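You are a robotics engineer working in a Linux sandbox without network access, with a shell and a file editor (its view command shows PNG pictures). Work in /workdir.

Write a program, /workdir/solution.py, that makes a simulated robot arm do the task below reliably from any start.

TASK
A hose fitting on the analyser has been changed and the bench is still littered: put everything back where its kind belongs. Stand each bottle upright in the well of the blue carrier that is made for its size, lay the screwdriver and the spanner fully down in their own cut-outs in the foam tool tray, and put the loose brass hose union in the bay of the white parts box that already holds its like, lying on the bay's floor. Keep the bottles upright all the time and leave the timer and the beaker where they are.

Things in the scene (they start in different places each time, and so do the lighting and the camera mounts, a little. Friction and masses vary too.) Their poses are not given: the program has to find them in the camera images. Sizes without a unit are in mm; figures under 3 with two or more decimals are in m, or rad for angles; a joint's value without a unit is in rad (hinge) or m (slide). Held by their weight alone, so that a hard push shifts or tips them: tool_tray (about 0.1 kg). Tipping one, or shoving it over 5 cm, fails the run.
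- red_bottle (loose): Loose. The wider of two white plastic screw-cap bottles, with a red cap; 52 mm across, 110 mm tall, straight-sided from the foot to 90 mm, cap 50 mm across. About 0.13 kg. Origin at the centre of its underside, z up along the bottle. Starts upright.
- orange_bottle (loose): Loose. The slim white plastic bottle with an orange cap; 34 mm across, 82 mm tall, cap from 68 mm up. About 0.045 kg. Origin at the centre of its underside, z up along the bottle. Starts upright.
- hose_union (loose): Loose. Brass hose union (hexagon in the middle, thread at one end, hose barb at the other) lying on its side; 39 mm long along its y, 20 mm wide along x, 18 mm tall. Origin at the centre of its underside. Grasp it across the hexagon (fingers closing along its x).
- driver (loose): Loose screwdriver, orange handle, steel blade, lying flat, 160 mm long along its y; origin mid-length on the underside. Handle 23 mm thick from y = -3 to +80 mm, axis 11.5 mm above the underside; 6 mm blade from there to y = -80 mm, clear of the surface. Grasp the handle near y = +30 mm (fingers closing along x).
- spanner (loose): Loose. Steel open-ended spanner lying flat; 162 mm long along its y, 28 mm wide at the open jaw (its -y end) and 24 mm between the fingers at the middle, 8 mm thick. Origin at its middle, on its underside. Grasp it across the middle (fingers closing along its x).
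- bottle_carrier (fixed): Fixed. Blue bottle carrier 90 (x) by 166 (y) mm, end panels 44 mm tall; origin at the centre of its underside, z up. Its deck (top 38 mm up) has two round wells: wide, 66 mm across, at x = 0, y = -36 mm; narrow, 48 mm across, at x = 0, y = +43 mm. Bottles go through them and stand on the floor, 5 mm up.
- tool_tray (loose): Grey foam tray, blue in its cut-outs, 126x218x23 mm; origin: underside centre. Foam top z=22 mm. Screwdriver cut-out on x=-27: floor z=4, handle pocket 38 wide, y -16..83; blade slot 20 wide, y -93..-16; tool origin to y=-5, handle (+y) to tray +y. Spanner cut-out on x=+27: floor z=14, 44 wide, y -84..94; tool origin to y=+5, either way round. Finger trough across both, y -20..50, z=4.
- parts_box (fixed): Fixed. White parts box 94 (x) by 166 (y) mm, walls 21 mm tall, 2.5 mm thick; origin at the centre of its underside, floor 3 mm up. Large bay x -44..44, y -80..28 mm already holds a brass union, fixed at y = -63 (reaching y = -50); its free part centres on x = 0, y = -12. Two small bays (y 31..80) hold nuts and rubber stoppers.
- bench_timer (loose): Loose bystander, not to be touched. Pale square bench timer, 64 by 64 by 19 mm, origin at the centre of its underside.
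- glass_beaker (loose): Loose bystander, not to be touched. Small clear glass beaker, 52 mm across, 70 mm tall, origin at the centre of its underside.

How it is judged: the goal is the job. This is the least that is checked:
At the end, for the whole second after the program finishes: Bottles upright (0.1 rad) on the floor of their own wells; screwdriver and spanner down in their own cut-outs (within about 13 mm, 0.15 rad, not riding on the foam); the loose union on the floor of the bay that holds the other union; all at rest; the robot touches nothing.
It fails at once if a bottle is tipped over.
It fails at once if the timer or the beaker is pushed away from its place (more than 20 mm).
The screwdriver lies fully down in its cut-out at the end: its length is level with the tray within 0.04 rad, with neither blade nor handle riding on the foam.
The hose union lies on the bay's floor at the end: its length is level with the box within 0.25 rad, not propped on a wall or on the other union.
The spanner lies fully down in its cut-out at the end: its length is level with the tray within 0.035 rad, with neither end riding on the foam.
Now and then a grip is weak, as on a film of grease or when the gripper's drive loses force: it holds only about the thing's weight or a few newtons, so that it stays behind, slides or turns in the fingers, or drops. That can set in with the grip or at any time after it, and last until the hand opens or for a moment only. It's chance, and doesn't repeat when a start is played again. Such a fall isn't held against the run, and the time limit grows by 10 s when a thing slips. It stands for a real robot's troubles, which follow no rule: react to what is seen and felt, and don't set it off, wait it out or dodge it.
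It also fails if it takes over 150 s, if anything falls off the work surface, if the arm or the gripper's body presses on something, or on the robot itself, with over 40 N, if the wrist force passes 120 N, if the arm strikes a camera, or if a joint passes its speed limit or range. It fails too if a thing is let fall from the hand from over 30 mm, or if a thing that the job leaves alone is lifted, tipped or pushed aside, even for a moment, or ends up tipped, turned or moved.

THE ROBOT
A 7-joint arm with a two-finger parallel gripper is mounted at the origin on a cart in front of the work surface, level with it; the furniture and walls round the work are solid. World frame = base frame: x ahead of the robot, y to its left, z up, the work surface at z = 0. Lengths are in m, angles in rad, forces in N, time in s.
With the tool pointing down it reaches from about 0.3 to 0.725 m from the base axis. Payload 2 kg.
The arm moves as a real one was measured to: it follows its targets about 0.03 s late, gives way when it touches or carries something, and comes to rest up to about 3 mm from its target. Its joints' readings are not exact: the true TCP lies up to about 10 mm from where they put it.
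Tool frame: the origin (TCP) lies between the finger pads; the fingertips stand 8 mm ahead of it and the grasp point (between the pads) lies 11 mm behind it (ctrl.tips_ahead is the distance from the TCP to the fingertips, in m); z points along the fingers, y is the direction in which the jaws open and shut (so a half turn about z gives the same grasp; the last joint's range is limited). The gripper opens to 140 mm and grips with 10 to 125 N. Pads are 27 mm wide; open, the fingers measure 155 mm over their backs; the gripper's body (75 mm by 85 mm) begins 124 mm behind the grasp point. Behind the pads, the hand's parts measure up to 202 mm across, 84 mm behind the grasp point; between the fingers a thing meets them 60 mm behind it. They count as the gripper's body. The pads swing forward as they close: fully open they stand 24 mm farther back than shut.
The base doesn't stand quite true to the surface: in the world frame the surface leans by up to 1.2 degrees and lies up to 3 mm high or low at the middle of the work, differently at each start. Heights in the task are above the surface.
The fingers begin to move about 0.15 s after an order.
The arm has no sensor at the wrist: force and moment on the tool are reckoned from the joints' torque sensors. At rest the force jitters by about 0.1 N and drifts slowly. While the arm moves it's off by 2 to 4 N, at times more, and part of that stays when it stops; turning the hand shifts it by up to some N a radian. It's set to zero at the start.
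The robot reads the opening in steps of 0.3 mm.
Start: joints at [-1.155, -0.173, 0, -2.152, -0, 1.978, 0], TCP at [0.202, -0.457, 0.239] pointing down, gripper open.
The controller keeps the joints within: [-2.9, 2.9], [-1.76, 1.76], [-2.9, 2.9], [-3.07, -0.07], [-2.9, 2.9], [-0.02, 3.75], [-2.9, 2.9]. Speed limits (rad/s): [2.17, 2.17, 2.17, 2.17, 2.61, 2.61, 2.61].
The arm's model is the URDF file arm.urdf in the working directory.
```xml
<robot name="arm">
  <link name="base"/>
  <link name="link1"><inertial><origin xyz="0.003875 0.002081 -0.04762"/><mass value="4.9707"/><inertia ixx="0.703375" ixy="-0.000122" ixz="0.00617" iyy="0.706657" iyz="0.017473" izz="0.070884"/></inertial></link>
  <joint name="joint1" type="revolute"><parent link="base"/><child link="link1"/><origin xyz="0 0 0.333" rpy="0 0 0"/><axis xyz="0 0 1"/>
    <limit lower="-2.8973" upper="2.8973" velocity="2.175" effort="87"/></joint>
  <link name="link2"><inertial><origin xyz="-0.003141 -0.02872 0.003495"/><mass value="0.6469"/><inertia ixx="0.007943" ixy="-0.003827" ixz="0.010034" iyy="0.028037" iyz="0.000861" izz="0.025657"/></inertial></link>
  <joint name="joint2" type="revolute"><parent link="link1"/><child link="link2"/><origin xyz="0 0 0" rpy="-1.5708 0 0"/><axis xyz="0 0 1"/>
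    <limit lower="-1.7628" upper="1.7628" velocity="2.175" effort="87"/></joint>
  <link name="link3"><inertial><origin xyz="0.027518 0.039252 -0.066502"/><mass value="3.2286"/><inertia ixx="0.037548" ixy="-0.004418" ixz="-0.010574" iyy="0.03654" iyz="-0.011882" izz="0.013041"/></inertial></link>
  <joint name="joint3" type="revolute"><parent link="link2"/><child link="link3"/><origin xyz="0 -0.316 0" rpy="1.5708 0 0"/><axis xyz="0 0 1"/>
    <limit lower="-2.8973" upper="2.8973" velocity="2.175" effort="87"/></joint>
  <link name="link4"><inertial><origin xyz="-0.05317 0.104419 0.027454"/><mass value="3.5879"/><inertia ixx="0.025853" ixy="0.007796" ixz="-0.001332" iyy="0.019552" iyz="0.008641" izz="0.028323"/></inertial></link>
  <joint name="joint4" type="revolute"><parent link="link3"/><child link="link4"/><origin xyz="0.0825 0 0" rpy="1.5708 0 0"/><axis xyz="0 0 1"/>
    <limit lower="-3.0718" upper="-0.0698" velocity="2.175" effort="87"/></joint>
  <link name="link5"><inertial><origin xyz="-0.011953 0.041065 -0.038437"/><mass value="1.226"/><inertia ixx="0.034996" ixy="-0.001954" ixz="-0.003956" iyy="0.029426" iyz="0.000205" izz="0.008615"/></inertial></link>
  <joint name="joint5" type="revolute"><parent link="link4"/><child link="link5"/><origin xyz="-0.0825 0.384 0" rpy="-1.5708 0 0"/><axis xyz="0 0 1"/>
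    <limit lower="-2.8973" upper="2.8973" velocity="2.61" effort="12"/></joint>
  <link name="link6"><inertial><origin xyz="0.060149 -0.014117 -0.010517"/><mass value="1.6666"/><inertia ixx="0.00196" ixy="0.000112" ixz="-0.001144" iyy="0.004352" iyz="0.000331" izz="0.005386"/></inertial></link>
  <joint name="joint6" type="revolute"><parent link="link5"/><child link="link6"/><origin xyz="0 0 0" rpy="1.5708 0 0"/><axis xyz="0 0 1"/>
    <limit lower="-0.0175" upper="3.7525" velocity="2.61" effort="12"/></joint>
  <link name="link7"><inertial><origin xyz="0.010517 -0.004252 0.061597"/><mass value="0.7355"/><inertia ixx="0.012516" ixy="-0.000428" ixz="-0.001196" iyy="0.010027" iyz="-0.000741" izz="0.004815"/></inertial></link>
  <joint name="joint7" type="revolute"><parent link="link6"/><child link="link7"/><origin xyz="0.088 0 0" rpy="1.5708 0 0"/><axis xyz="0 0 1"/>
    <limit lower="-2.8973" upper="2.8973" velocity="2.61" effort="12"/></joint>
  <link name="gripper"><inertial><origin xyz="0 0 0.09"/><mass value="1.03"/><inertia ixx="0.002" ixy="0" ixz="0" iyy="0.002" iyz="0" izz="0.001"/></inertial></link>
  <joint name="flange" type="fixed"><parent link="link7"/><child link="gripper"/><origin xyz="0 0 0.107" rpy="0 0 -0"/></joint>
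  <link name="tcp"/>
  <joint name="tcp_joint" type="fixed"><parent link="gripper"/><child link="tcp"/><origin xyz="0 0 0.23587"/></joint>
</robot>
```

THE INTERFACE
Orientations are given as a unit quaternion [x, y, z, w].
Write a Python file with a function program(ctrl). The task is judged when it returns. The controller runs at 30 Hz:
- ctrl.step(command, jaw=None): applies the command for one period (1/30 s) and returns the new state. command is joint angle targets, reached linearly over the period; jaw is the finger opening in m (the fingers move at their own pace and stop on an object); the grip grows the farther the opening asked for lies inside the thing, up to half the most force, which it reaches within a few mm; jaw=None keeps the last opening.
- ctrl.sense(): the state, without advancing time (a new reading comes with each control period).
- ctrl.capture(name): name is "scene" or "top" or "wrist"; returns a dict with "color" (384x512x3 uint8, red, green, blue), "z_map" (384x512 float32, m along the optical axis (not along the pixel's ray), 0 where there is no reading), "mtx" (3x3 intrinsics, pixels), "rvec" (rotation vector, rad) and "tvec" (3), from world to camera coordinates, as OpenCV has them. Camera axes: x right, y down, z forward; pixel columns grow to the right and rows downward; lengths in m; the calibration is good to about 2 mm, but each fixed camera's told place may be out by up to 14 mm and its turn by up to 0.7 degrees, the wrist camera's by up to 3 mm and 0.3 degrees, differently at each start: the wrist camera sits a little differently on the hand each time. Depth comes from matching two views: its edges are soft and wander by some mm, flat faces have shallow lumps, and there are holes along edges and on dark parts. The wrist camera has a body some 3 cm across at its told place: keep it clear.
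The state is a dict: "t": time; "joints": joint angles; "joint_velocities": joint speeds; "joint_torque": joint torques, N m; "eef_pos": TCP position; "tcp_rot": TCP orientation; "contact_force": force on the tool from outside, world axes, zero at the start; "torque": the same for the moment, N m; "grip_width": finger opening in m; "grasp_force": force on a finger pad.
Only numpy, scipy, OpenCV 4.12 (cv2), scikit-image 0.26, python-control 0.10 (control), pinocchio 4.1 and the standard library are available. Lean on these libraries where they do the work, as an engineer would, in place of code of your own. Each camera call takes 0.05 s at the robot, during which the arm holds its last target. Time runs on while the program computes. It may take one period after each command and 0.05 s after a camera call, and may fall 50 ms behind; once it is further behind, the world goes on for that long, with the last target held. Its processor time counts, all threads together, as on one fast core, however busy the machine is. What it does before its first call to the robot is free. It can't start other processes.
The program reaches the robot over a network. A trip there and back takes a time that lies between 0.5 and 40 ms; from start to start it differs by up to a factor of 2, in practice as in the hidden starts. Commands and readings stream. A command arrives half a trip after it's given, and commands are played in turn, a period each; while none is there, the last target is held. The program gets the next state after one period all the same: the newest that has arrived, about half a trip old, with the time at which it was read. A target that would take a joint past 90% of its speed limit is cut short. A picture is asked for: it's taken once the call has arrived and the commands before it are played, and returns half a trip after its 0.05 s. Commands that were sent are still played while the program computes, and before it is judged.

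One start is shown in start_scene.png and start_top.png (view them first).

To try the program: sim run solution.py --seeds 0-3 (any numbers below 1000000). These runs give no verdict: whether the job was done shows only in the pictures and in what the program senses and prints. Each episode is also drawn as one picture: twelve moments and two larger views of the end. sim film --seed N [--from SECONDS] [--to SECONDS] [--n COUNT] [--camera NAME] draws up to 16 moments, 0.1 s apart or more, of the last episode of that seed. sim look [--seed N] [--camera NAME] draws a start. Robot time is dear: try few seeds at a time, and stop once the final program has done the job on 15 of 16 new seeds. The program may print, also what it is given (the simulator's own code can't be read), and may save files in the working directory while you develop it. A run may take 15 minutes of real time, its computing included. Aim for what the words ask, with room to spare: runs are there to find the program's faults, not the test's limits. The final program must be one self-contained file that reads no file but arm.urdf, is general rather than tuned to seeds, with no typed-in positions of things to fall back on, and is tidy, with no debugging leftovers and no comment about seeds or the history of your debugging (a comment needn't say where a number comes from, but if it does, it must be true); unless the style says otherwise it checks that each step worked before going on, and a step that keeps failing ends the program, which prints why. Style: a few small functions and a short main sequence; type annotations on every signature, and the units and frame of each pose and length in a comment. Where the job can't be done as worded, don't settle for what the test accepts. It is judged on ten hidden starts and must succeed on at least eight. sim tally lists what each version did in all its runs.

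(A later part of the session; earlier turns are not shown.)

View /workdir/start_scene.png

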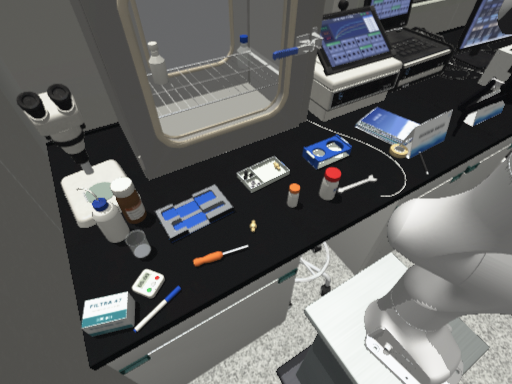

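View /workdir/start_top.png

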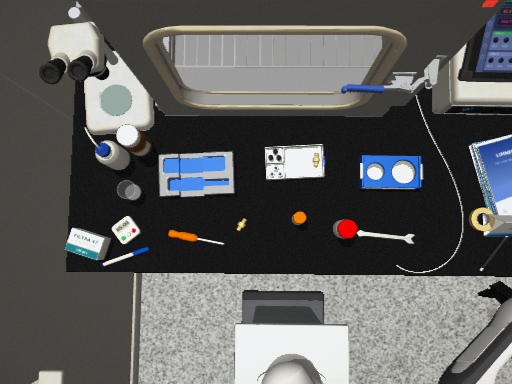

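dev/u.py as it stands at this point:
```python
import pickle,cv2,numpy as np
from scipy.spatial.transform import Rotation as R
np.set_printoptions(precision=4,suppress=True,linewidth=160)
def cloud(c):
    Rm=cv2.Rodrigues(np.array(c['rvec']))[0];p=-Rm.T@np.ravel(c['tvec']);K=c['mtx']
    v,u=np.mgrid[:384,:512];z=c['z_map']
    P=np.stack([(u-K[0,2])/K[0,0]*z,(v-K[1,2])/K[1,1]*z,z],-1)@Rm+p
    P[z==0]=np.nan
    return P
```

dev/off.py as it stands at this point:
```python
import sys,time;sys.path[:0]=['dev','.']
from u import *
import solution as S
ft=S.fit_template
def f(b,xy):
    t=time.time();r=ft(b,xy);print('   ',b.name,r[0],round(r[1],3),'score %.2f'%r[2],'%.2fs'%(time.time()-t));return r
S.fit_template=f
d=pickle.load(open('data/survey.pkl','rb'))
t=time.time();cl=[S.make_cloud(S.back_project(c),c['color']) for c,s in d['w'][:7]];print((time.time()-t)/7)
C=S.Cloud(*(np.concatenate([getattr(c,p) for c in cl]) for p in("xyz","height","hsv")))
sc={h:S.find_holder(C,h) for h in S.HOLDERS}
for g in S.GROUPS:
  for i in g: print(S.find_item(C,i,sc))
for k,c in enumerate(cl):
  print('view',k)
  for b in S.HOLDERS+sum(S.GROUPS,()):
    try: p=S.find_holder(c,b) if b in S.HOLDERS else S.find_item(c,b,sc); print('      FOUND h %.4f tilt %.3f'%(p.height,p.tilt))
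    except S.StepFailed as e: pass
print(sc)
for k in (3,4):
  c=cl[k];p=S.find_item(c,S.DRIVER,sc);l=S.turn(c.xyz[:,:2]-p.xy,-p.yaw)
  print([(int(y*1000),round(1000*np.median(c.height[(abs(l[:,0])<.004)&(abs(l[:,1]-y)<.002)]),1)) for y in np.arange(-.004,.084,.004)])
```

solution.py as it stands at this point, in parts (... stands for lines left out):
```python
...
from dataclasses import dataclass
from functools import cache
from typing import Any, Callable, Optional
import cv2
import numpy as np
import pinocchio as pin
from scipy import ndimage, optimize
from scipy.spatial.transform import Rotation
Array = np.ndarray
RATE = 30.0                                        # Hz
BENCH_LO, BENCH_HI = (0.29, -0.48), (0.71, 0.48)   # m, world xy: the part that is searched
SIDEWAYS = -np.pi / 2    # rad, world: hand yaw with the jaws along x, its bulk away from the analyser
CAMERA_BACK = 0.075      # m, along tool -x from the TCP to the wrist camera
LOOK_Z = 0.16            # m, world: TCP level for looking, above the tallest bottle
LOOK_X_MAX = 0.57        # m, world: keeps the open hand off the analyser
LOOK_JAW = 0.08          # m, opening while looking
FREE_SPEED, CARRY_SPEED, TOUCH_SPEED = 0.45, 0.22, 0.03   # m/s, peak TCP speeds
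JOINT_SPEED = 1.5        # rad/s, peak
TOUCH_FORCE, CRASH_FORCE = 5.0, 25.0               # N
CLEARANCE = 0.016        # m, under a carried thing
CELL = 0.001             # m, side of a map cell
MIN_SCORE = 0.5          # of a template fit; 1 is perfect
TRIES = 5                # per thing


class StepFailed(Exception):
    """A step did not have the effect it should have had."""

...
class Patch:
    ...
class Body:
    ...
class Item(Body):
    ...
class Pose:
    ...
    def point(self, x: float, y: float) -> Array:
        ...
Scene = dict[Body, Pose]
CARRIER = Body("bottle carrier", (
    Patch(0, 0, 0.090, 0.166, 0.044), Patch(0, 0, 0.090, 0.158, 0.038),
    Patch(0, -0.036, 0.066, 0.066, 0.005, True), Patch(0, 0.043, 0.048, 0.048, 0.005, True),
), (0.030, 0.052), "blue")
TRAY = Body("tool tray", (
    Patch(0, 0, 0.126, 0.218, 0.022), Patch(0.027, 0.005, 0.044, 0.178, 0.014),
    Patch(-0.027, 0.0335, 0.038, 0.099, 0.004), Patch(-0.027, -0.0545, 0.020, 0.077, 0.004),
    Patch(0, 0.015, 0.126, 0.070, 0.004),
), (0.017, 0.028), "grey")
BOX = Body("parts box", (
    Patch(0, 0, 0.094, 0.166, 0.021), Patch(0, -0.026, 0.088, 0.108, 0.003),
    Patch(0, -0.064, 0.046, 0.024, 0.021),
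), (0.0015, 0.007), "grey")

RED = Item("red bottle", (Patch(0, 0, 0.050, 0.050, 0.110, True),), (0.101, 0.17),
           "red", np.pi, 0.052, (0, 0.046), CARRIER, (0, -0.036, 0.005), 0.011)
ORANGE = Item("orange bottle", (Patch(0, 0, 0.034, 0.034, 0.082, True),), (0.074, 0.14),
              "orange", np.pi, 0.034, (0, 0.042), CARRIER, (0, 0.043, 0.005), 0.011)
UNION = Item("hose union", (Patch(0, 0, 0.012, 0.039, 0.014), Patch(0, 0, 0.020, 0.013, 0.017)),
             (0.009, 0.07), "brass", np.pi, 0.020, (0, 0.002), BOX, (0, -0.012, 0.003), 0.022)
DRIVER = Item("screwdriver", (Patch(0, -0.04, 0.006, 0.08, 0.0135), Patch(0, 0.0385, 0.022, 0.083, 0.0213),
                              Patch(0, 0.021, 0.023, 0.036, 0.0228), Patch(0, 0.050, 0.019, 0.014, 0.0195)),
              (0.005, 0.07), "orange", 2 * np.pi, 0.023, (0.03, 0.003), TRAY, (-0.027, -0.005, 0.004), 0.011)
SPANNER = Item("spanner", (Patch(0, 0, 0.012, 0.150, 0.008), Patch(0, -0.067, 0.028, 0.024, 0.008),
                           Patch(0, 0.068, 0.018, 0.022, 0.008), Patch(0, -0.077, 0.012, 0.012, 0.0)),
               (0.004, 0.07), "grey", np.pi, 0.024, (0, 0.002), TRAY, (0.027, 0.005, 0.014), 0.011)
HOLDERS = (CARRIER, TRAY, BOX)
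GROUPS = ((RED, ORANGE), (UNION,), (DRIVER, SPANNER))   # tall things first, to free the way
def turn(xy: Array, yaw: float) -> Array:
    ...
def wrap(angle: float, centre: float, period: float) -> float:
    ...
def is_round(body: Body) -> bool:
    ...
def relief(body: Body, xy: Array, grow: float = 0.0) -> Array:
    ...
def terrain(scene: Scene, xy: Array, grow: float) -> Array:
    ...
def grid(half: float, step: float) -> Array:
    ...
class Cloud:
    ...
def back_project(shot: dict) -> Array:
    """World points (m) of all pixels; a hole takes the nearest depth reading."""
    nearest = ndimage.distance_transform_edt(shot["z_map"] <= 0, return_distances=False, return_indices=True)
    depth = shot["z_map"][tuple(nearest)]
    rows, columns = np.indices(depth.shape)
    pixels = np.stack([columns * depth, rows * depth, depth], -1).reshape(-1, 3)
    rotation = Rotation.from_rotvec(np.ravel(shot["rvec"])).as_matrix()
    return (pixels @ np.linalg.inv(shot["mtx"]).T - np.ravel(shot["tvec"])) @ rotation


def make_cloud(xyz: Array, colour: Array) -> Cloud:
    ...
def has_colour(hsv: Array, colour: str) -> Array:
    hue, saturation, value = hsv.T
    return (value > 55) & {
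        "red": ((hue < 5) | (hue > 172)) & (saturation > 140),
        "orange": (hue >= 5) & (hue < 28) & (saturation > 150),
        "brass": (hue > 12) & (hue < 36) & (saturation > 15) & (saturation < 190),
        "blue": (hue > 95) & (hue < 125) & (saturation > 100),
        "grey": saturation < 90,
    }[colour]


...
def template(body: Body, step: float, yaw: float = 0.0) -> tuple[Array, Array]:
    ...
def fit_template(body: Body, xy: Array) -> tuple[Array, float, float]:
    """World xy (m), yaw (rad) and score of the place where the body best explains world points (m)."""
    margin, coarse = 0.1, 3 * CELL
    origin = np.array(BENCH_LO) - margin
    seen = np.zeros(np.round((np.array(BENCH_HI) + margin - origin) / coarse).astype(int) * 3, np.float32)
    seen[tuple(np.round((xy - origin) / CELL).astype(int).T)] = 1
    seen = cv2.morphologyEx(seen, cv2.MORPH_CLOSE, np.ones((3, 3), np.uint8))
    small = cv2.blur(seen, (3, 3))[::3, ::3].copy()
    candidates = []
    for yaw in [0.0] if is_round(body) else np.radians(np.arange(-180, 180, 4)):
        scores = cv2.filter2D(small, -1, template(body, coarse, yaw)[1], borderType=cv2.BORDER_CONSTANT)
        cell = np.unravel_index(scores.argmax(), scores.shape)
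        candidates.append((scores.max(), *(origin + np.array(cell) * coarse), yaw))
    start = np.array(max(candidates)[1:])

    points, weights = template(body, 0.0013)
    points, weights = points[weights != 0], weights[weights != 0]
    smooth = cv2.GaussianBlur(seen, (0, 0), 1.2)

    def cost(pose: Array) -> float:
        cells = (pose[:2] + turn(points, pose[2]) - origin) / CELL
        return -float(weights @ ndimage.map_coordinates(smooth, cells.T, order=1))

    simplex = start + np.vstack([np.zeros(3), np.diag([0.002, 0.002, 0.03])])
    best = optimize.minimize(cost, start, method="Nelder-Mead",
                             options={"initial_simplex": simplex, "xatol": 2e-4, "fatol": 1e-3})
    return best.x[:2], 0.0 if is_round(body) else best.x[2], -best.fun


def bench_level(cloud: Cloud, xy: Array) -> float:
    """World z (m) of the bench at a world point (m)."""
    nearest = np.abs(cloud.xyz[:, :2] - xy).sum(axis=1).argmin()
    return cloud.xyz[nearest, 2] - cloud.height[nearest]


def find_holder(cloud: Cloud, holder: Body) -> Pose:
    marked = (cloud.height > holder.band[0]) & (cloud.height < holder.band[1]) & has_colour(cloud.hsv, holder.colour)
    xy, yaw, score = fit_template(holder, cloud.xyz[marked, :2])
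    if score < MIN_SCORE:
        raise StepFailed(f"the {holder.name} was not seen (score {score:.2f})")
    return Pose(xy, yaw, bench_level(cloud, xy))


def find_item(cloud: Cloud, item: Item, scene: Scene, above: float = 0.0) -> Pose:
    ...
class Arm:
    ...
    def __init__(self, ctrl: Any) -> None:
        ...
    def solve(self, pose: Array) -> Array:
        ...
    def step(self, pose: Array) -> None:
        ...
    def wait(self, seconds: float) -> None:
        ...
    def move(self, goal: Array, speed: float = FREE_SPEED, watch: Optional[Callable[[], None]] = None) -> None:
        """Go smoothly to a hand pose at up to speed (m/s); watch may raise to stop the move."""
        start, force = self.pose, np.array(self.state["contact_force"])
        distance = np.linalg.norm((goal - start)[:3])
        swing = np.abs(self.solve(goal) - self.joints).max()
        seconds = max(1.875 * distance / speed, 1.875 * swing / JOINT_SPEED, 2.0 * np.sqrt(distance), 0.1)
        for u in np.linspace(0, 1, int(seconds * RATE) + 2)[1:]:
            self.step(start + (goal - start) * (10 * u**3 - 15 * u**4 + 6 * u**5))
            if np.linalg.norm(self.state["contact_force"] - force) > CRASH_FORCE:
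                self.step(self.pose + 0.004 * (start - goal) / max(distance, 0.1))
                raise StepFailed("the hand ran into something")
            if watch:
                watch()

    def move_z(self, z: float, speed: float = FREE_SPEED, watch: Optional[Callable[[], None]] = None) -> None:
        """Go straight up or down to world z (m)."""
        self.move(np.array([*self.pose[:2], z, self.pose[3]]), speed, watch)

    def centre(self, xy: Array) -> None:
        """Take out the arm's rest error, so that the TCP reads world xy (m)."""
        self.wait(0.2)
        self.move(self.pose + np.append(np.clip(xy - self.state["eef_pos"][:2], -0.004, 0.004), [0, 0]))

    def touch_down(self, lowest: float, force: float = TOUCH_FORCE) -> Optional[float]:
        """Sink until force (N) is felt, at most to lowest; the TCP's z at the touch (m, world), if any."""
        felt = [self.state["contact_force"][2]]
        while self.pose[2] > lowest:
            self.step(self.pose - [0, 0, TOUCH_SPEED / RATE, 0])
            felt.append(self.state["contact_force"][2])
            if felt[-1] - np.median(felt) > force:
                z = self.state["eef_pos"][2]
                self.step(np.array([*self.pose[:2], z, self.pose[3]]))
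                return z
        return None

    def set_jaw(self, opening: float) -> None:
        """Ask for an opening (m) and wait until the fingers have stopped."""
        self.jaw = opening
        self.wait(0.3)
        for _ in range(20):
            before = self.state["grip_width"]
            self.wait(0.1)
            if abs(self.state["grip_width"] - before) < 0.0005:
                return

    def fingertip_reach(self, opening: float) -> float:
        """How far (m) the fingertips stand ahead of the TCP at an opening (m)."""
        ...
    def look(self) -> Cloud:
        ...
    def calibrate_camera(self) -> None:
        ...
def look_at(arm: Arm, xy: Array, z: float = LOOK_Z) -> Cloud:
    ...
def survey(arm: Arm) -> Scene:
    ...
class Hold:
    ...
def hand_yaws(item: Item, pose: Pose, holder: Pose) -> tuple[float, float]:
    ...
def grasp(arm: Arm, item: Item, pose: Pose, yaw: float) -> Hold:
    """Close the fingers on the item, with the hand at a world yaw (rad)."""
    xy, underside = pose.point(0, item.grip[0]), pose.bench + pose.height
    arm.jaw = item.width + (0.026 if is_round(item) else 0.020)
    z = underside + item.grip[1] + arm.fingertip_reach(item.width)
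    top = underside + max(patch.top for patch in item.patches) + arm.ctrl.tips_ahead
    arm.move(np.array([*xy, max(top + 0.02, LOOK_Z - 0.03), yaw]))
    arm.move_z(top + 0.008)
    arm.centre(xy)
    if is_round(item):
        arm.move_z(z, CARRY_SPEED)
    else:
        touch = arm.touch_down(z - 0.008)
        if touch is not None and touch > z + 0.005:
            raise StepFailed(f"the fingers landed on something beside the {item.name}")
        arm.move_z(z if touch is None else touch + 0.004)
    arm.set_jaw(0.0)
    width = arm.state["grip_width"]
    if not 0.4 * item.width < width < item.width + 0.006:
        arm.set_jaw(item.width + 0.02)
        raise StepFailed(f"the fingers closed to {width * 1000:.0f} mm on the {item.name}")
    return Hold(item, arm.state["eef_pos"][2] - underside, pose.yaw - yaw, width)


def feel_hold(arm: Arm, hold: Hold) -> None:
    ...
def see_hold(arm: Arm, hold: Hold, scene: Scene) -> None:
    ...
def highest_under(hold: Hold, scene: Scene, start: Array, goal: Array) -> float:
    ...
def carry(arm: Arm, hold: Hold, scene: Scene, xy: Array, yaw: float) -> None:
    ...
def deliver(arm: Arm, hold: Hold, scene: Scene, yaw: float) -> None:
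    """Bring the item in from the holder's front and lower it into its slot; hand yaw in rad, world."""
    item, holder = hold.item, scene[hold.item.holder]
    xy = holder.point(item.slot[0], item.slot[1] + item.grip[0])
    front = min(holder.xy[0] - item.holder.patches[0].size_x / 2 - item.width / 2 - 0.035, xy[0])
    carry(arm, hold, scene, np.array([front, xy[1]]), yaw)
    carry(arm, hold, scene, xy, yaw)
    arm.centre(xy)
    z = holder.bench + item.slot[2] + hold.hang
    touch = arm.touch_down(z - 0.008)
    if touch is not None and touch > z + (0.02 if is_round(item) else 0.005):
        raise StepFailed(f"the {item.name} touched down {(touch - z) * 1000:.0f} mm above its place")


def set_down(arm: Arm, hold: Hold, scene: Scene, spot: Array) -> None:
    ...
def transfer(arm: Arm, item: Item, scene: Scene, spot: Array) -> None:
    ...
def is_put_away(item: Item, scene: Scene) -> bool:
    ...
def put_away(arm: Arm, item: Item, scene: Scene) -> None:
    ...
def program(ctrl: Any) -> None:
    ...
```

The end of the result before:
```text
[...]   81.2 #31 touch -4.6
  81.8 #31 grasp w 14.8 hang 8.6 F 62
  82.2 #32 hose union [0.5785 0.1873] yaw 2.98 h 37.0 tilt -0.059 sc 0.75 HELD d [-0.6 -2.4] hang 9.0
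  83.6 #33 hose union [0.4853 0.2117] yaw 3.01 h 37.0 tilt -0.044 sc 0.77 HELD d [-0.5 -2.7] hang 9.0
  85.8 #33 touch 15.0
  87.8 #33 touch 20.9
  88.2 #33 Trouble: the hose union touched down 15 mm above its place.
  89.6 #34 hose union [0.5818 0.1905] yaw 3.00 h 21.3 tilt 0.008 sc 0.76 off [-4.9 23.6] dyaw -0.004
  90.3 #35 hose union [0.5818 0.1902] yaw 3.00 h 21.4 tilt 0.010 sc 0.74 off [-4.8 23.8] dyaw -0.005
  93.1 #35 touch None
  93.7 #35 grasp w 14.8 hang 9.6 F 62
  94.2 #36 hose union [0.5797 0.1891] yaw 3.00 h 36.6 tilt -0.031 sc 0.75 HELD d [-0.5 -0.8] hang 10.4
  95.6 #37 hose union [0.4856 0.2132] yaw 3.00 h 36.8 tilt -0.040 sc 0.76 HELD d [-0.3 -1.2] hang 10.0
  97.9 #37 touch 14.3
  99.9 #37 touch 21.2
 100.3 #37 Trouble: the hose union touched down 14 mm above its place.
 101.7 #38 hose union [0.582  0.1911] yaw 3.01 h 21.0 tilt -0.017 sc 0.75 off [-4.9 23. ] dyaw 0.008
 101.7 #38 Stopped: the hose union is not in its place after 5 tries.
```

```bash
cd /workdir; python3 - <<'E'
s=open('solution.py').read()
def rep(a,b):
    global s
    assert s.count(a)==1,a
    s=s.replace(a,b)
rep('''    Patch(0, -0.064, 0.046, 0.024, 0.021),
''','''    Patch(0, 0.0555, 0.088, 0.049, 0.003), Patch(0, -0.063, 0.050, 0.026, 0.003),
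''') if 0 else None
rep('''BOX = Body("parts box", (
    Patch(0, 0, 0.094, 0.166, 0.021), Patch(0, -0.026, 0.088, 0.108, 0.003),
    Patch(0, -0.064, 0.046, 0.024, 0.021),
), (0.0015, 0.007), "grey")''','''FIXED_UNION = Patch(0, -0.063, 0.050, 0.026, 0.021)
BOX = Body("parts box", (
    Patch(0, 0, 0.094, 0.166, 0.021), Patch(0, -0.026, 0.088, 0.108, 0.003), FIXED_UNION,
), (0.0015, 0.012), "grey")
BOX_FLOOR = Body(BOX.name, (Patch(0, 0, 0.088, 0.160, 0.003),), BOX.band, BOX.colour)''')
rep('''fit_template(holder, cloud''','''fit_template(BOX_FLOOR if holder is BOX else holder, cloud''')
rep('''    return Pose(xy, yaw, bench_level(cloud, xy))
''','''    if holder is BOX:   # the floor is symmetric: the fixed union tells its ends apart
        yaw = max((yaw, yaw + np.pi), key=lambda angle: chroma_near(cloud, xy + turn(np.array([0, FIXED_UNION.y]), angle)))
    return Pose(xy, yaw, bench_level(cloud, xy))
''')
rep('''def find_holder(''','''def chroma_near(cloud: Cloud, xy: Array) -> float:
    """How colourful the points within 12 mm of a world point (m) are."""
    near = cloud.hsv[np.linalg.norm(cloud.xyz[:, :2] - xy, axis=1) < 0.012].astype(float)
    return near[:, 1] @ near[:, 2] / max(len(near), 1)


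def find_holder(''')
rep('''    margin, coarse = 0.1, 3 * CELL
    origin = np.array(BENCH_LO) - margin
    seen = np.zeros(np.round((np.array(BENCH_HI) + margin - origin) / coarse).astype(int) * 3, np.float32)
''','''    if len(xy) < 50:
        raise StepFailed(f"the {body.name} was not seen")
    margin, coarse = 0.03, 3 * CELL
    origin = xy.min(axis=0) - margin
    seen = np.zeros(np.round((xy.max(axis=0) + margin - origin) / CELL).astype(int), np.float32)
''')
open('solution.py','w').write(s)
E
cat > dev/o3.py <<'E'
import sys,time;sys.path[:0]=['dev','.']
from u import *
import solution as S
ft=S.fit_template
def f(b,xy):
    t=time.time();r=ft(b,xy);print('   ',b.name,r[0],round(r[1],3),'score %.2f'%r[2],'%.2fs'%(time.time()-t));return r
S.fit_template=f
L=pickle.load(open('data/r0.pkl','rb'))
mk=lambda k:S.make_cloud(S.back_project(L['shots'][k][0]),L['shots'][k][0]['color'])
for ks in ([1,2,3,4],[18,19,20,21],[15],[22],[26],[1,2]):
  cl=[mk(k) for k in ks];C=S.Cloud(*(np.concatenate([getattr(c,p) for c in cl]) for p in("xyz","height","hsv")))
  try:p=S.find_holder(C,S.BOX);print(p.yaw,S.chroma_near(C,p.point(0,-.063)),S.chroma_near(C,p.point(0,.063)))
  except S.StepFailed as e:print(e)
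import pinocchio as pin
M=pin.buildModelFromUrdf('arm.urdf');D=M.createData();F=M.getFrameId('tcp')
for i,(q,j,s) in enumerate(L['steps']):
  if 24.8<s['t']<36 and i%4==0:
    pin.framesForwardKinematics(M,D,q);p=D.oMf[F].translation
    print('%.2f'%s['t'],p,np.round((s['eef_pos']-p)*1e3,1),np.round(s['contact_force'],1),'%.1f %.1f'%(s['grip_width']*1e3,s['grasp_force']))
E
OMP_NUM_THREADS=1 python3 dev/o3.py
```

```text
    parts box [0.5842 0.2559] 2.992 score 0.54 0.33s
6.133325351384578 13436.055397727272 1173.0443458980044
    parts box [0.5843 0.256 ] 3.001 score 0.54 0.32s
6.142954055592206 14258.933333333332 1170.1662921348316
    parts box [0.5826 0.2365] 2.934 score 0.55 0.13s
6.075725623469727 8006.526748971193 1266.5648994515539
    parts box [0.5864 0.2543] 2.999 score 0.58 0.14s
6.1403044513382055 18792.759336099585 1206.625806451613
    parts box [0.583  0.2358] 2.888 score 0.51 0.12s
6.029692453118686 7848.585365853659 1191.398104265403
    parts box [ 0.5785 -0.2412] 3.039 score 0.43 0.15s
the parts box was not seen (score 0.43)
24.99 [0.4202 0.0718 0.1586] [-0.  -5.7  0.6] [ 3.2 -3.2 -0.6] 80.1 0.0
25.12 [0.4197 0.0991 0.1532] [ -1.1 -11.1   2.6] [ 2.6 -3.9 -0.6] 78.1 0.0
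25.26 [0.4191 0.1264 0.1479] [-2.4 -1.2 -0.4] [ 1.8  1.9 -1.6] 78.1 0.0
25.39 [0.419  0.1336 0.1465] [-1.2  4.3 -2.3] [ 3.9  0.3 -1.4] 78.1 0.0
25.52 [0.419  0.1336 0.1389] [ 0.1 -1.   4.7] [ 1.9 -1.2  2.3] 78.1 0.0
25.66 [0.419  0.1336 0.1345] [-1.4 -0.9 -1.5] [ 2.3 -0.5 -1.7] 78.1 0.0
25.79 [0.419  0.1336 0.1345] [ 0.3 -0.1 -2.2] [ 2.1 -0.9  0.5] 78.1 0.0
25.93 [0.4181 0.1335 0.1345] [ 1.3  0.1 -0.7] [ 2.1 -1.1 -0. ] 78.1 0.0
26.06 [0.418  0.1334 0.1325] [ 0.4 -0.2  0.6] [ 2.8 -0.9  1.3] 78.1 0.0
26.19 [0.4181 0.1334 0.1168] [-1.4 -0.8  8.7] [ 1.6 -1.1  2.2] 78.1 0.0
26.32 [0.4181 0.1334 0.0898] [-2.4 -1.1  7.4] [ 1.2 -1.1 -0.7] 78.1 0.0
26.46 [0.4181 0.1334 0.067 ] [-1.6 -1.   0. ] [ 2.6 -1.4 -3.5] 78.1 0.0
26.59 [0.4181 0.1334 0.0593] [-0.3 -0.6 -3.2] [ 1.6 -1.7 -2.3] 78.1 0.0
26.73 [0.4181 0.1334 0.0592] [ 1.  -0.2 -0.9] [ 2.1 -1.5 -0.8] 78.1 0.0
26.86 [0.4181 0.1334 0.0592] [ 0.5 -0.3 -0.6] [ 2.4 -2.1 -1.3] 59.9 0.0
26.99 [0.4181 0.1334 0.0592] [ 0.6 -0.3  0.4] [ 2.4 -0.2 -2.1] 48.6 61.9
27.12 [0.4181 0.1334 0.0636] [ 0.2 -0.4 -4.2] [ 3.1 -0.6 -4. ] 48.6 61.9
27.26 [0.418  0.1334 0.0749] [ 1.  -0.1 -5.5] [ 3.6 -0.8 -3. ] 48.6 61.9
27.39 [0.4181 0.1334 0.0752] [ 0.3 -0.3  2.9] [ 3.  -0.5 -0.8] 48.6 61.9
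27.63 [0.4181 0.1334 0.0752] [-0.5 -0.6 -1.6] [ 1.6  0.1 -2. ] 48.6 61.9
27.77 [0.4181 0.1331 0.0752] [-0.4 -0.2 -1.5] [ 1.6 -0.4 -2. ] 48.6 61.9
27.90 [0.4183 0.1314 0.0752] [-0.6  1.2 -1.5] [ 1.2  0.3 -1.9] 48.6 61.9
28.03 [0.4189 0.1276 0.0752] [-0.2  2.  -1.5] [ 1.3 -0.2 -1.1] 48.6 61.9
28.17 [0.4198 0.1211 0.0752] [-0.   2.4 -1.7] [ 2.   0.6 -2.7] 48.6 61.9
28.30 [0.4212 0.1115 0.0752] [-0.3  3.1 -1.6] [ 2.8  0.6 -1.8] 48.6 61.9
28.43 [0.423  0.0988 0.0752] [-0.5  3.6 -1.5] [ 2.2 -0.6 -2.1] 48.6 61.9
28.57 [0.4252 0.0828 0.0752] [-0.6  4.1 -1.5] [ 3.  -0.7 -2.7] 48.6 61.9
28.70 [0.4279 0.0637 0.0752] [-0.7  4.6 -1.4] [ 2.3  0.2 -1.7] 48.6 61.9
28.83 [0.431  0.0419 0.0752] [-1.   4.9 -1.4] [ 1.9  0.  -2.8] 48.6 61.9
28.97 [0.4345 0.0176 0.0752] [-2.1  5.2 -1.2] [ 2.  -0.1 -1.9] 48.6 61.9
29.10 [ 0.4382 -0.0087  0.0752] [-2.2  5.6 -0.2] [ 2.5 -1.9 -1.2] 48.6 61.9
29.23 [ 0.4421 -0.0364  0.0752] [-1.4  5.8 -0.1] [ 3.2 -1.1 -1.3] 48.6 62.0
29.37 [ 0.4462 -0.0649  0.0752] [-1.8  5.7 -0.9] [ 3.  -0.4 -2.4] 48.6 61.9
29.50 [ 0.4503 -0.0936  0.0752] [-1.9  5.5 -1.2] [ 1.8 -0.8 -1.4] 48.6 61.9
29.63 [ 0.4543 -0.122   0.0752] [-1.8  5.4 -0.9] [ 2.8 -1.3 -2.3] 48.6 61.9
29.77 [ 0.4582 -0.1493  0.0752] [-1.8  5.1 -1.1] [ 2.6 -0.6 -2.1] 48.6 61.9
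29.90 [ 0.4618 -0.1752  0.0752] [-1.8  4.7 -1.2] [ 2.4 -0.9 -2.8] 48.6 61.9
30.03 [ 0.4652 -0.1989  0.0752] [-1.7  4.2 -1.1] [ 3.7 -1.8 -1.3] 48.6 61.9
30.17 [ 0.4682 -0.2201  0.0752] [-1.6  3.7 -1.2] [ 3.8 -0.8 -2.6] 48.6 61.9
30.30 [ 0.4708 -0.2384  0.0752] [-1.5  3.1 -1.3] [ 4.2 -1.8 -2. ] 48.6 61.9
30.43 [ 0.473  -0.2536  0.0752] [-1.3  2.5 -1.3] [ 4.  -2.1 -1.5] 48.6 61.9
30.57 [ 0.4747 -0.2655  0.0752] [-1.1  1.9 -1.3] [ 3.1 -2.1 -2.2] 48.6 61.9
30.70 [ 0.4759 -0.2743  0.0752] [-1.   1.4 -1.3] [ 4.2 -1.1 -1. ] 48.6 61.9
30.83 [ 0.4767 -0.2801  0.0752] [-0.8  1.  -1.3] [ 4.  -1.3 -0.2] 48.6 61.9
30.97 [ 0.4772 -0.2833  0.0752] [-0.7  0.6 -1.3] [ 2.3 -1.6 -2.1] 48.6 61.9
31.10 [ 0.4774 -0.2846  0.0752] [-0.6  0.5 -1.2] [ 2.9 -1.6 -1.4] 48.6 61.9
31.23 [ 0.4774 -0.2848  0.0752] [-0.5  0.6 -1.2] [ 3.7 -1.5 -1.8] 48.6 61.9
31.37 [ 0.4774 -0.2848  0.0828] [ 0.1  0.3 -7.4] [ 2.7 -1.6 -3.8] 48.6 61.9
31.50 [ 0.4774 -0.2848  0.1064] [  1.9  -0.7 -11.5] [ 2.8 -2.2 -4. ] 48.6 61.9
31.63 [ 0.4774 -0.2848  0.119 ] [0.7 0.1 4.3] [ 2.9 -1.1  3.7] 48.6 61.9
31.77 [ 0.4774 -0.2848  0.1192] [-1.7  1.5  1.5] [ 2.6 -0.  -2.5] 48.6 61.9
32.00 [ 0.4774 -0.2848  0.1192] [ 0.6  0.  -2.1] [ 3.7 -0.8 -1.6] 48.6 61.9
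32.13 [ 0.4827 -0.2848  0.1192] [-3.6  0.4 -1.1] [ 2.2 -1.3 -1.4] 48.6 61.9
32.27 [ 0.5006 -0.2848  0.1192] [-8.4  0.2 -0.6] [ 2.3 -1.6 -0. ] 48.6 61.9
32.40 [ 0.5279 -0.2848  0.1192] [-7.6  1.2 -1.5] [ 3.1 -0.4 -2.9] 48.6 61.9
32.53 [ 0.5553 -0.2848  0.1192] [-4.9  1.5 -2.6] [ 4.5 -1.7 -2.3] 48.6 61.9
32.67 [ 0.5732 -0.2848  0.1192] [-1.4  1.  -2.5] [ 4.4 -1.7 -2.2] 48.6 61.9
32.80 [ 0.5784 -0.2848  0.1192] [ 1.1  0.7 -2.2] [ 3.  -1.7 -1.2] 48.6 61.9
32.93 [ 0.5785 -0.2848  0.1192] [ 0.7  0.3 -1.9] [ 0.8 -1.8 -0.8] 48.6 61.9
33.07 [ 0.5784 -0.2848  0.1192] [ 0.8  0.3 -1.9] [ 1.1 -1.4 -0.5] 48.6 61.9
33.20 [ 0.5778 -0.285   0.1182] [ 1.1  0.4 -1.2] [ 1.6 -1.7 -0.1] 48.6 61.9
33.33 [ 0.5778 -0.285   0.1142] [-0.8  1.2  0.4] [ 3.8 -0.5 -1.3] 48.6 61.9
33.47 [ 0.5778 -0.285   0.1102] [-0.7  1.1 -0.1] [ 2.4 -1.1 -1.8] 48.6 61.9
33.60 [ 0.5778 -0.285   0.1062] [-0.6  1.1 -0.5] [ 3.6 -2.  -2.2] 48.6 61.9
33.73 [ 0.5778 -0.285   0.1022] [-0.6  1.1 -0.1] [ 2.6 -0.7 -1.5] 48.6 61.9
33.87 [ 0.5778 -0.285   0.0982] [-0.7  1.1 -0.1] [ 2.4 -1.8  0. ] 48.6 61.9
34.00 [ 0.5778 -0.285   0.0942] [-0.6  1.1 -0.2] [ 3.5 -2.1 -2.1] 48.6 61.9
34.13 [ 0.5778 -0.285   0.0902] [-0.6  1.1 -0.1] [ 2.8 -1.6 -1.2] 48.6 61.9
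34.27 [ 0.5778 -0.285   0.0862] [-0.7  1.1 -0.1] [ 3.8 -1.3 -1.3] 48.6 61.9
34.40 [ 0.5778 -0.285   0.0822] [-0.6  1.1 -0.2] [ 4.1 -2.  -2.3] 48.6 61.9
34.53 [ 0.5778 -0.285   0.0782] [-0.6  1.1 -0.1] [ 2.7 -1.5 -0.5] 48.6 61.9
34.67 [ 0.5778 -0.285   0.0742] [-0.7  1.1 -0.1] [3.4 0.1 0.4] 48.6 61.9
34.80 [ 0.5778 -0.285   0.0702] [-0.7  1.1 -0.1] [ 3.4 -2.1 -1.1] 48.6 61.9
34.93 [ 0.5778 -0.285   0.0662] [-0.7  1.1 -0.1] [ 4.  -1.7 -2.2] 48.6 61.9
35.07 [ 0.5778 -0.285   0.0622] [-0.7  1.1 -0.1] [ 3.4 -1.1 -2.4] 48.6 61.9
35.20 [ 0.5778 -0.285   0.0582] [-0.3  0.9  2.6] [ 2.5 -0.4  3.6] 48.6 62.3
35.33 [ 0.5778 -0.285   0.0607] [-0.2  0.8  0.1] [ 2.6 -1.   0.9] 48.6 62.1
35.47 [ 0.5778 -0.285   0.0607] [-0.3  0.9 -0.1] [ 2.7 -1.3 -1.1] 58.5 0.0
35.60 [ 0.5778 -0.285   0.0607] [-0.3  0.9 -0.3] [ 2.8 -1.9 -0.9] 64.5 0.0
35.73 [ 0.5778 -0.285   0.0618] [-0.3  0.9 -1.4] [ 2.9 -1.8 -0.7] 64.5 0.0
35.87 [ 0.5778 -0.285   0.0797] [  1.7  -0.1 -12.3] [ 3.4 -1.1 -4.1] 64.5 0.0
```

```bash
cd /workdir; python3 - <<'E'
s=open('solution.py').read()
def rep(a,b):
    global s
    assert s.count(a)==1,a
    s=s.replace(a,b)
rep('''), (0.0015, 0.012), "grey")
BOX_FLOOR = Body(BOX.name, (Patch(0, 0, 0.088, 0.160, 0.003),), BOX.band, BOX.colour)''','''), (0.001, 0.027), "grey")''')
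rep('BOX_FLOOR if holder is BOX else holder','holder')
rep('the floor is symmetric','its outline is symmetric')
rep('''    rows, columns =''','''    dark = shot["color"].max(axis=2) <= DARK
    rim = ~dark & ndimage.maximum_filter(dark, 5)   # depth is blurred here: take that of the thing itself
    depth = np.where(rim, ndimage.minimum_filter(np.where(dark, np.inf, depth), 5), depth)
    rows, columns =''')
rep("(value > 55)","(value > DARK)")
rep("MIN_SCORE = ","DARK = 55                # of 255: brightness up to which a pixel is bench or finger\nMIN_SCORE = ")
# smoother moves, servoed descent
rep("2.0 * np.sqrt(distance), 0.1)","2.6 * np.sqrt(distance), 0.1)")
a=s.index("    def centre(");b=s.index("    def touch_down")
s=s[:a]+s[b:]
rep('''        felt = [self.state["contact_force"][2]]
        while self.pose[2] > lowest:
            self.step(self.pose - [0, 0, TOUCH_SPEED / RATE, 0])
''','''        self.wait(0.1)
        line, felt = self.pose[:2], [self.state["contact_force"][2]]
        while self.pose[2] > lowest:
            xy = np.clip(self.pose[:2] + 0.1 * (line - self.state["eef_pos"][:2]), line - 0.004, line + 0.004)
            self.step(np.array([*xy, self.pose[2] - TOUCH_SPEED / RATE, self.pose[3]]))
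''')
rep('''    arm.move_z(top + 0.008)
    arm.centre(xy)
    if is_round(item):
        arm.move_z(z, CARRY_SPEED)
    else:
''','''    if is_round(item):
        arm.move_z(z, CARRY_SPEED)
    else:
        arm.move_z(top + 0.008)
''')
rep("    arm.centre(xy)\n","")
open('solution.py','w').write(s)
E
OMP_NUM_THREADS=1 python3 dev/o3.py | head -12; OMP_NUM_THREADS=1 python3 dev/off.py 2>&1| grep -v "score 0.[0-3]" | sed 's/np.float64//g' | cut -c1-150
```

```text
    parts box [0.5871 0.2557] 3.004 score 0.64 0.24s
6.145334287275867 15096.357142857143 1185.584051724138
    parts box [0.5869 0.2552] 3.005 score 0.64 0.23s
6.146702537650099 15417.49237804878 1206.4442013129103
    parts box [0.5842 0.2329] 2.996 score 0.71 0.13s
6.137362918560932 9931.268907563026 1340.855172413793
    parts box [0.5871 0.2539] 3.003 score 0.81 0.14s
6.144390308314508 19081.256302521007 1210.814696485623
    parts box [0.585  0.2387] 2.993 score 0.65 0.14s
6.134278967151622 15431.578947368422 1264.9636363636364
    parts box [ 0.5755 -0.2413] 3.082 score 0.43 0.16s
the parts box was not seen (score 0.43)
numpy/_core/fromnumeric.py:3860: RuntimeWarning: Mean o
  return _methods._mean(a, axis=axis, dtype=dtype,
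numpy/_core/_methods.py:144: RuntimeWarning: invalid va
  ret = ret.dtype.type(ret / rcount)
0.037675789424351284
    bottle carrier [ 0.5841 -0.2488] -0.14 score 0.77 0.17s
    tool tray [0.6126 0.0204] 0.076 score 0.88 0.26s
    parts box [0.586  0.2558] 3.001 score 0.61 0.23s
    red bottle [0.4203 0.1342] 0.0 score 0.70 0.01s
Pose(xy=array([0.4203, 0.1342]), yaw=0.0, bench=(0.008608249435156576), height=(-9.89833150208245e-05), tilt=(-0.015449434721882411))
    orange bottle [ 0.4254 -0.1242] 0.0 score 0.83 0.01s
Pose(xy=array([ 0.4254, -0.1242]), yaw=0.0, bench=(0.006068395255085679), height=(-0.00022675482713130723), tilt=(-0.0013105329804144906))
    hose union [ 0.4474 -0.0095] 0.745 score 0.80 0.20s
Pose(xy=array([ 0.4474, -0.0095]), yaw=(0.7454660138668181), bench=(0.006758624680628492), height=(0.0005165088575320796), tilt=(-0.025986707551062128
    screwdriver [0.4123 0.3159] 0.097 score 0.83 0.30s
Pose(xy=array([0.4123, 0.3159]), yaw=(0.09714451015869335), bench=(0.010040366897045846), height=(3.323504782534297e-05), tilt=(0.009738138363329946))
    spanner [ 0.4029 -0.2951] 0.116 score 0.73 0.19s
Pose(xy=array([ 0.4029, -0.2951]), yaw=(0.11613850578924251), bench=(0.004099509138621777), height=(0.0005671612484975594), tilt=(-0.00120330470195377
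view 0
    bottle carrier [ 0.5822 -0.2497] -0.125 score 0.74 0.09s
      FOUND h 0.0000 tilt 0.000
    parts box [ 0.5812 -0.2474] 3.016 score 0.45 0.14s
    screwdriver [ 0.4013 -0.2924] 0.166 score 0.51 0.11s
    spanner [ 0.4008 -0.2949] 0.142 score 0.84 0.11s
      FOUND h 0.0006 tilt 0.003
view 1
    bottle carrier [ 0.5847 -0.2483] -0.147 score 0.82 0.08s
      FOUND h 0.0000 tilt 0.000
    orange bottle [ 0.4248 -0.1292] 0.0 score 0.50 0.01s
      FOUND h 0.0002 tilt 0.093
    screwdriver [ 0.4011 -0.2931] 0.106 score 0.55 0.11s
    spanner [ 0.4027 -0.2918] 0.139 score 0.77 0.11s
      FOUND h 0.0005 tilt -0.004
view 2
    tool tray [0.6133 0.0197] 0.074 score 0.77 0.16s
      FOUND h 0.0000 tilt 0.000
    hose union [ 0.4486 -0.0096] 0.778 score 0.85 0.06s
      FOUND h 0.0003 tilt 0.001
view 3
    parts box [0.5875 0.2556] 3.003 score 0.79 0.13s
      FOUND h 0.0000 tilt 0.000
    hose union [0.4343 0.1554] 1.228 score 0.41 0.06s
    screwdriver [0.4156 0.2925] 0.082 score 0.67 0.11s
      FOUND h 0.0000 tilt -0.001
view 4
    parts box [0.5852 0.2576] 3.011 score 0.69 0.14s
      FOUND h 0.0000 tilt 0.000
    red bottle [0.4204 0.1379] 0.0 score 0.88 0.01s
      FOUND h -0.0001 tilt -0.020
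    screwdriver [0.4119 0.3169] 0.096 score 0.85 0.12s
      FOUND h 0.0001 tilt 0.007
view 5
    tool tray [0.6123 0.0219] 0.067 score 0.43 0.15s
    parts box [0.5631 0.2035] 1.609 score 0.44 0.16s
    red bottle [0.4204 0.1337] 0.0 score 0.90 0.01s
      FOUND h -0.0001 tilt -0.020
    hose union [ 0.4481 -0.0065] 0.804 score 0.84 0.08s
      FOUND h 0.0005 tilt -0.031
view 6
    tool tray [0.6124 0.019 ] 0.083 score 0.44 0.15s
    parts box [ 0.5972 -0.0089] 0.115 score 0.45 0.14s
    orange bottle [ 0.4259 -0.1223] 0.0 score 0.86 0.01s
      FOUND h -0.0004 tilt 0.024
    hose union [ 0.4465 -0.0116] 0.774 score 0.85 0.05s
      FOUND h 0.0004 tilt 0.018
    screwdriver [ 0.4022 -0.287 ] 0.13 score 0.53 0.11s
    spanner [ 0.4021 -0.2775] -3.004 score 0.57 0.11s
      FOUND h 0.0006 tilt -0.003
{Body(name='bottle carrier', patches=(Patch(x=0, y=0, size_x=0.09, size_y=0.166, top=0.044, disc=False), Patch(x=0, y=0, size_x=0.09, size_y=0.158, to
    screwdriver [0.4156 0.2925] 0.082 score 0.67 0.11s
[(-4, (12.8)), (0, (12.6)), (4, (9.8)), (8, (11.2)), (12, (11.5)), (16, (12.7)), (20, (14.0)), (24, (19.4)), (28, (22.3)), (32, (22.8)), (36, (22.8)),
    screwdriver [0.4119 0.3169] 0.096 score 0.85 0.12s
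[(-4, (14.1)), (0, (18.2)), (4, (21.4)), (8, (22.7)), (12, (22.9)), (16, (23.1)), (20, (22.9)), (24, (22.7)), (28, (22.7)), (32, (23.1)), (36, (22.4))
```

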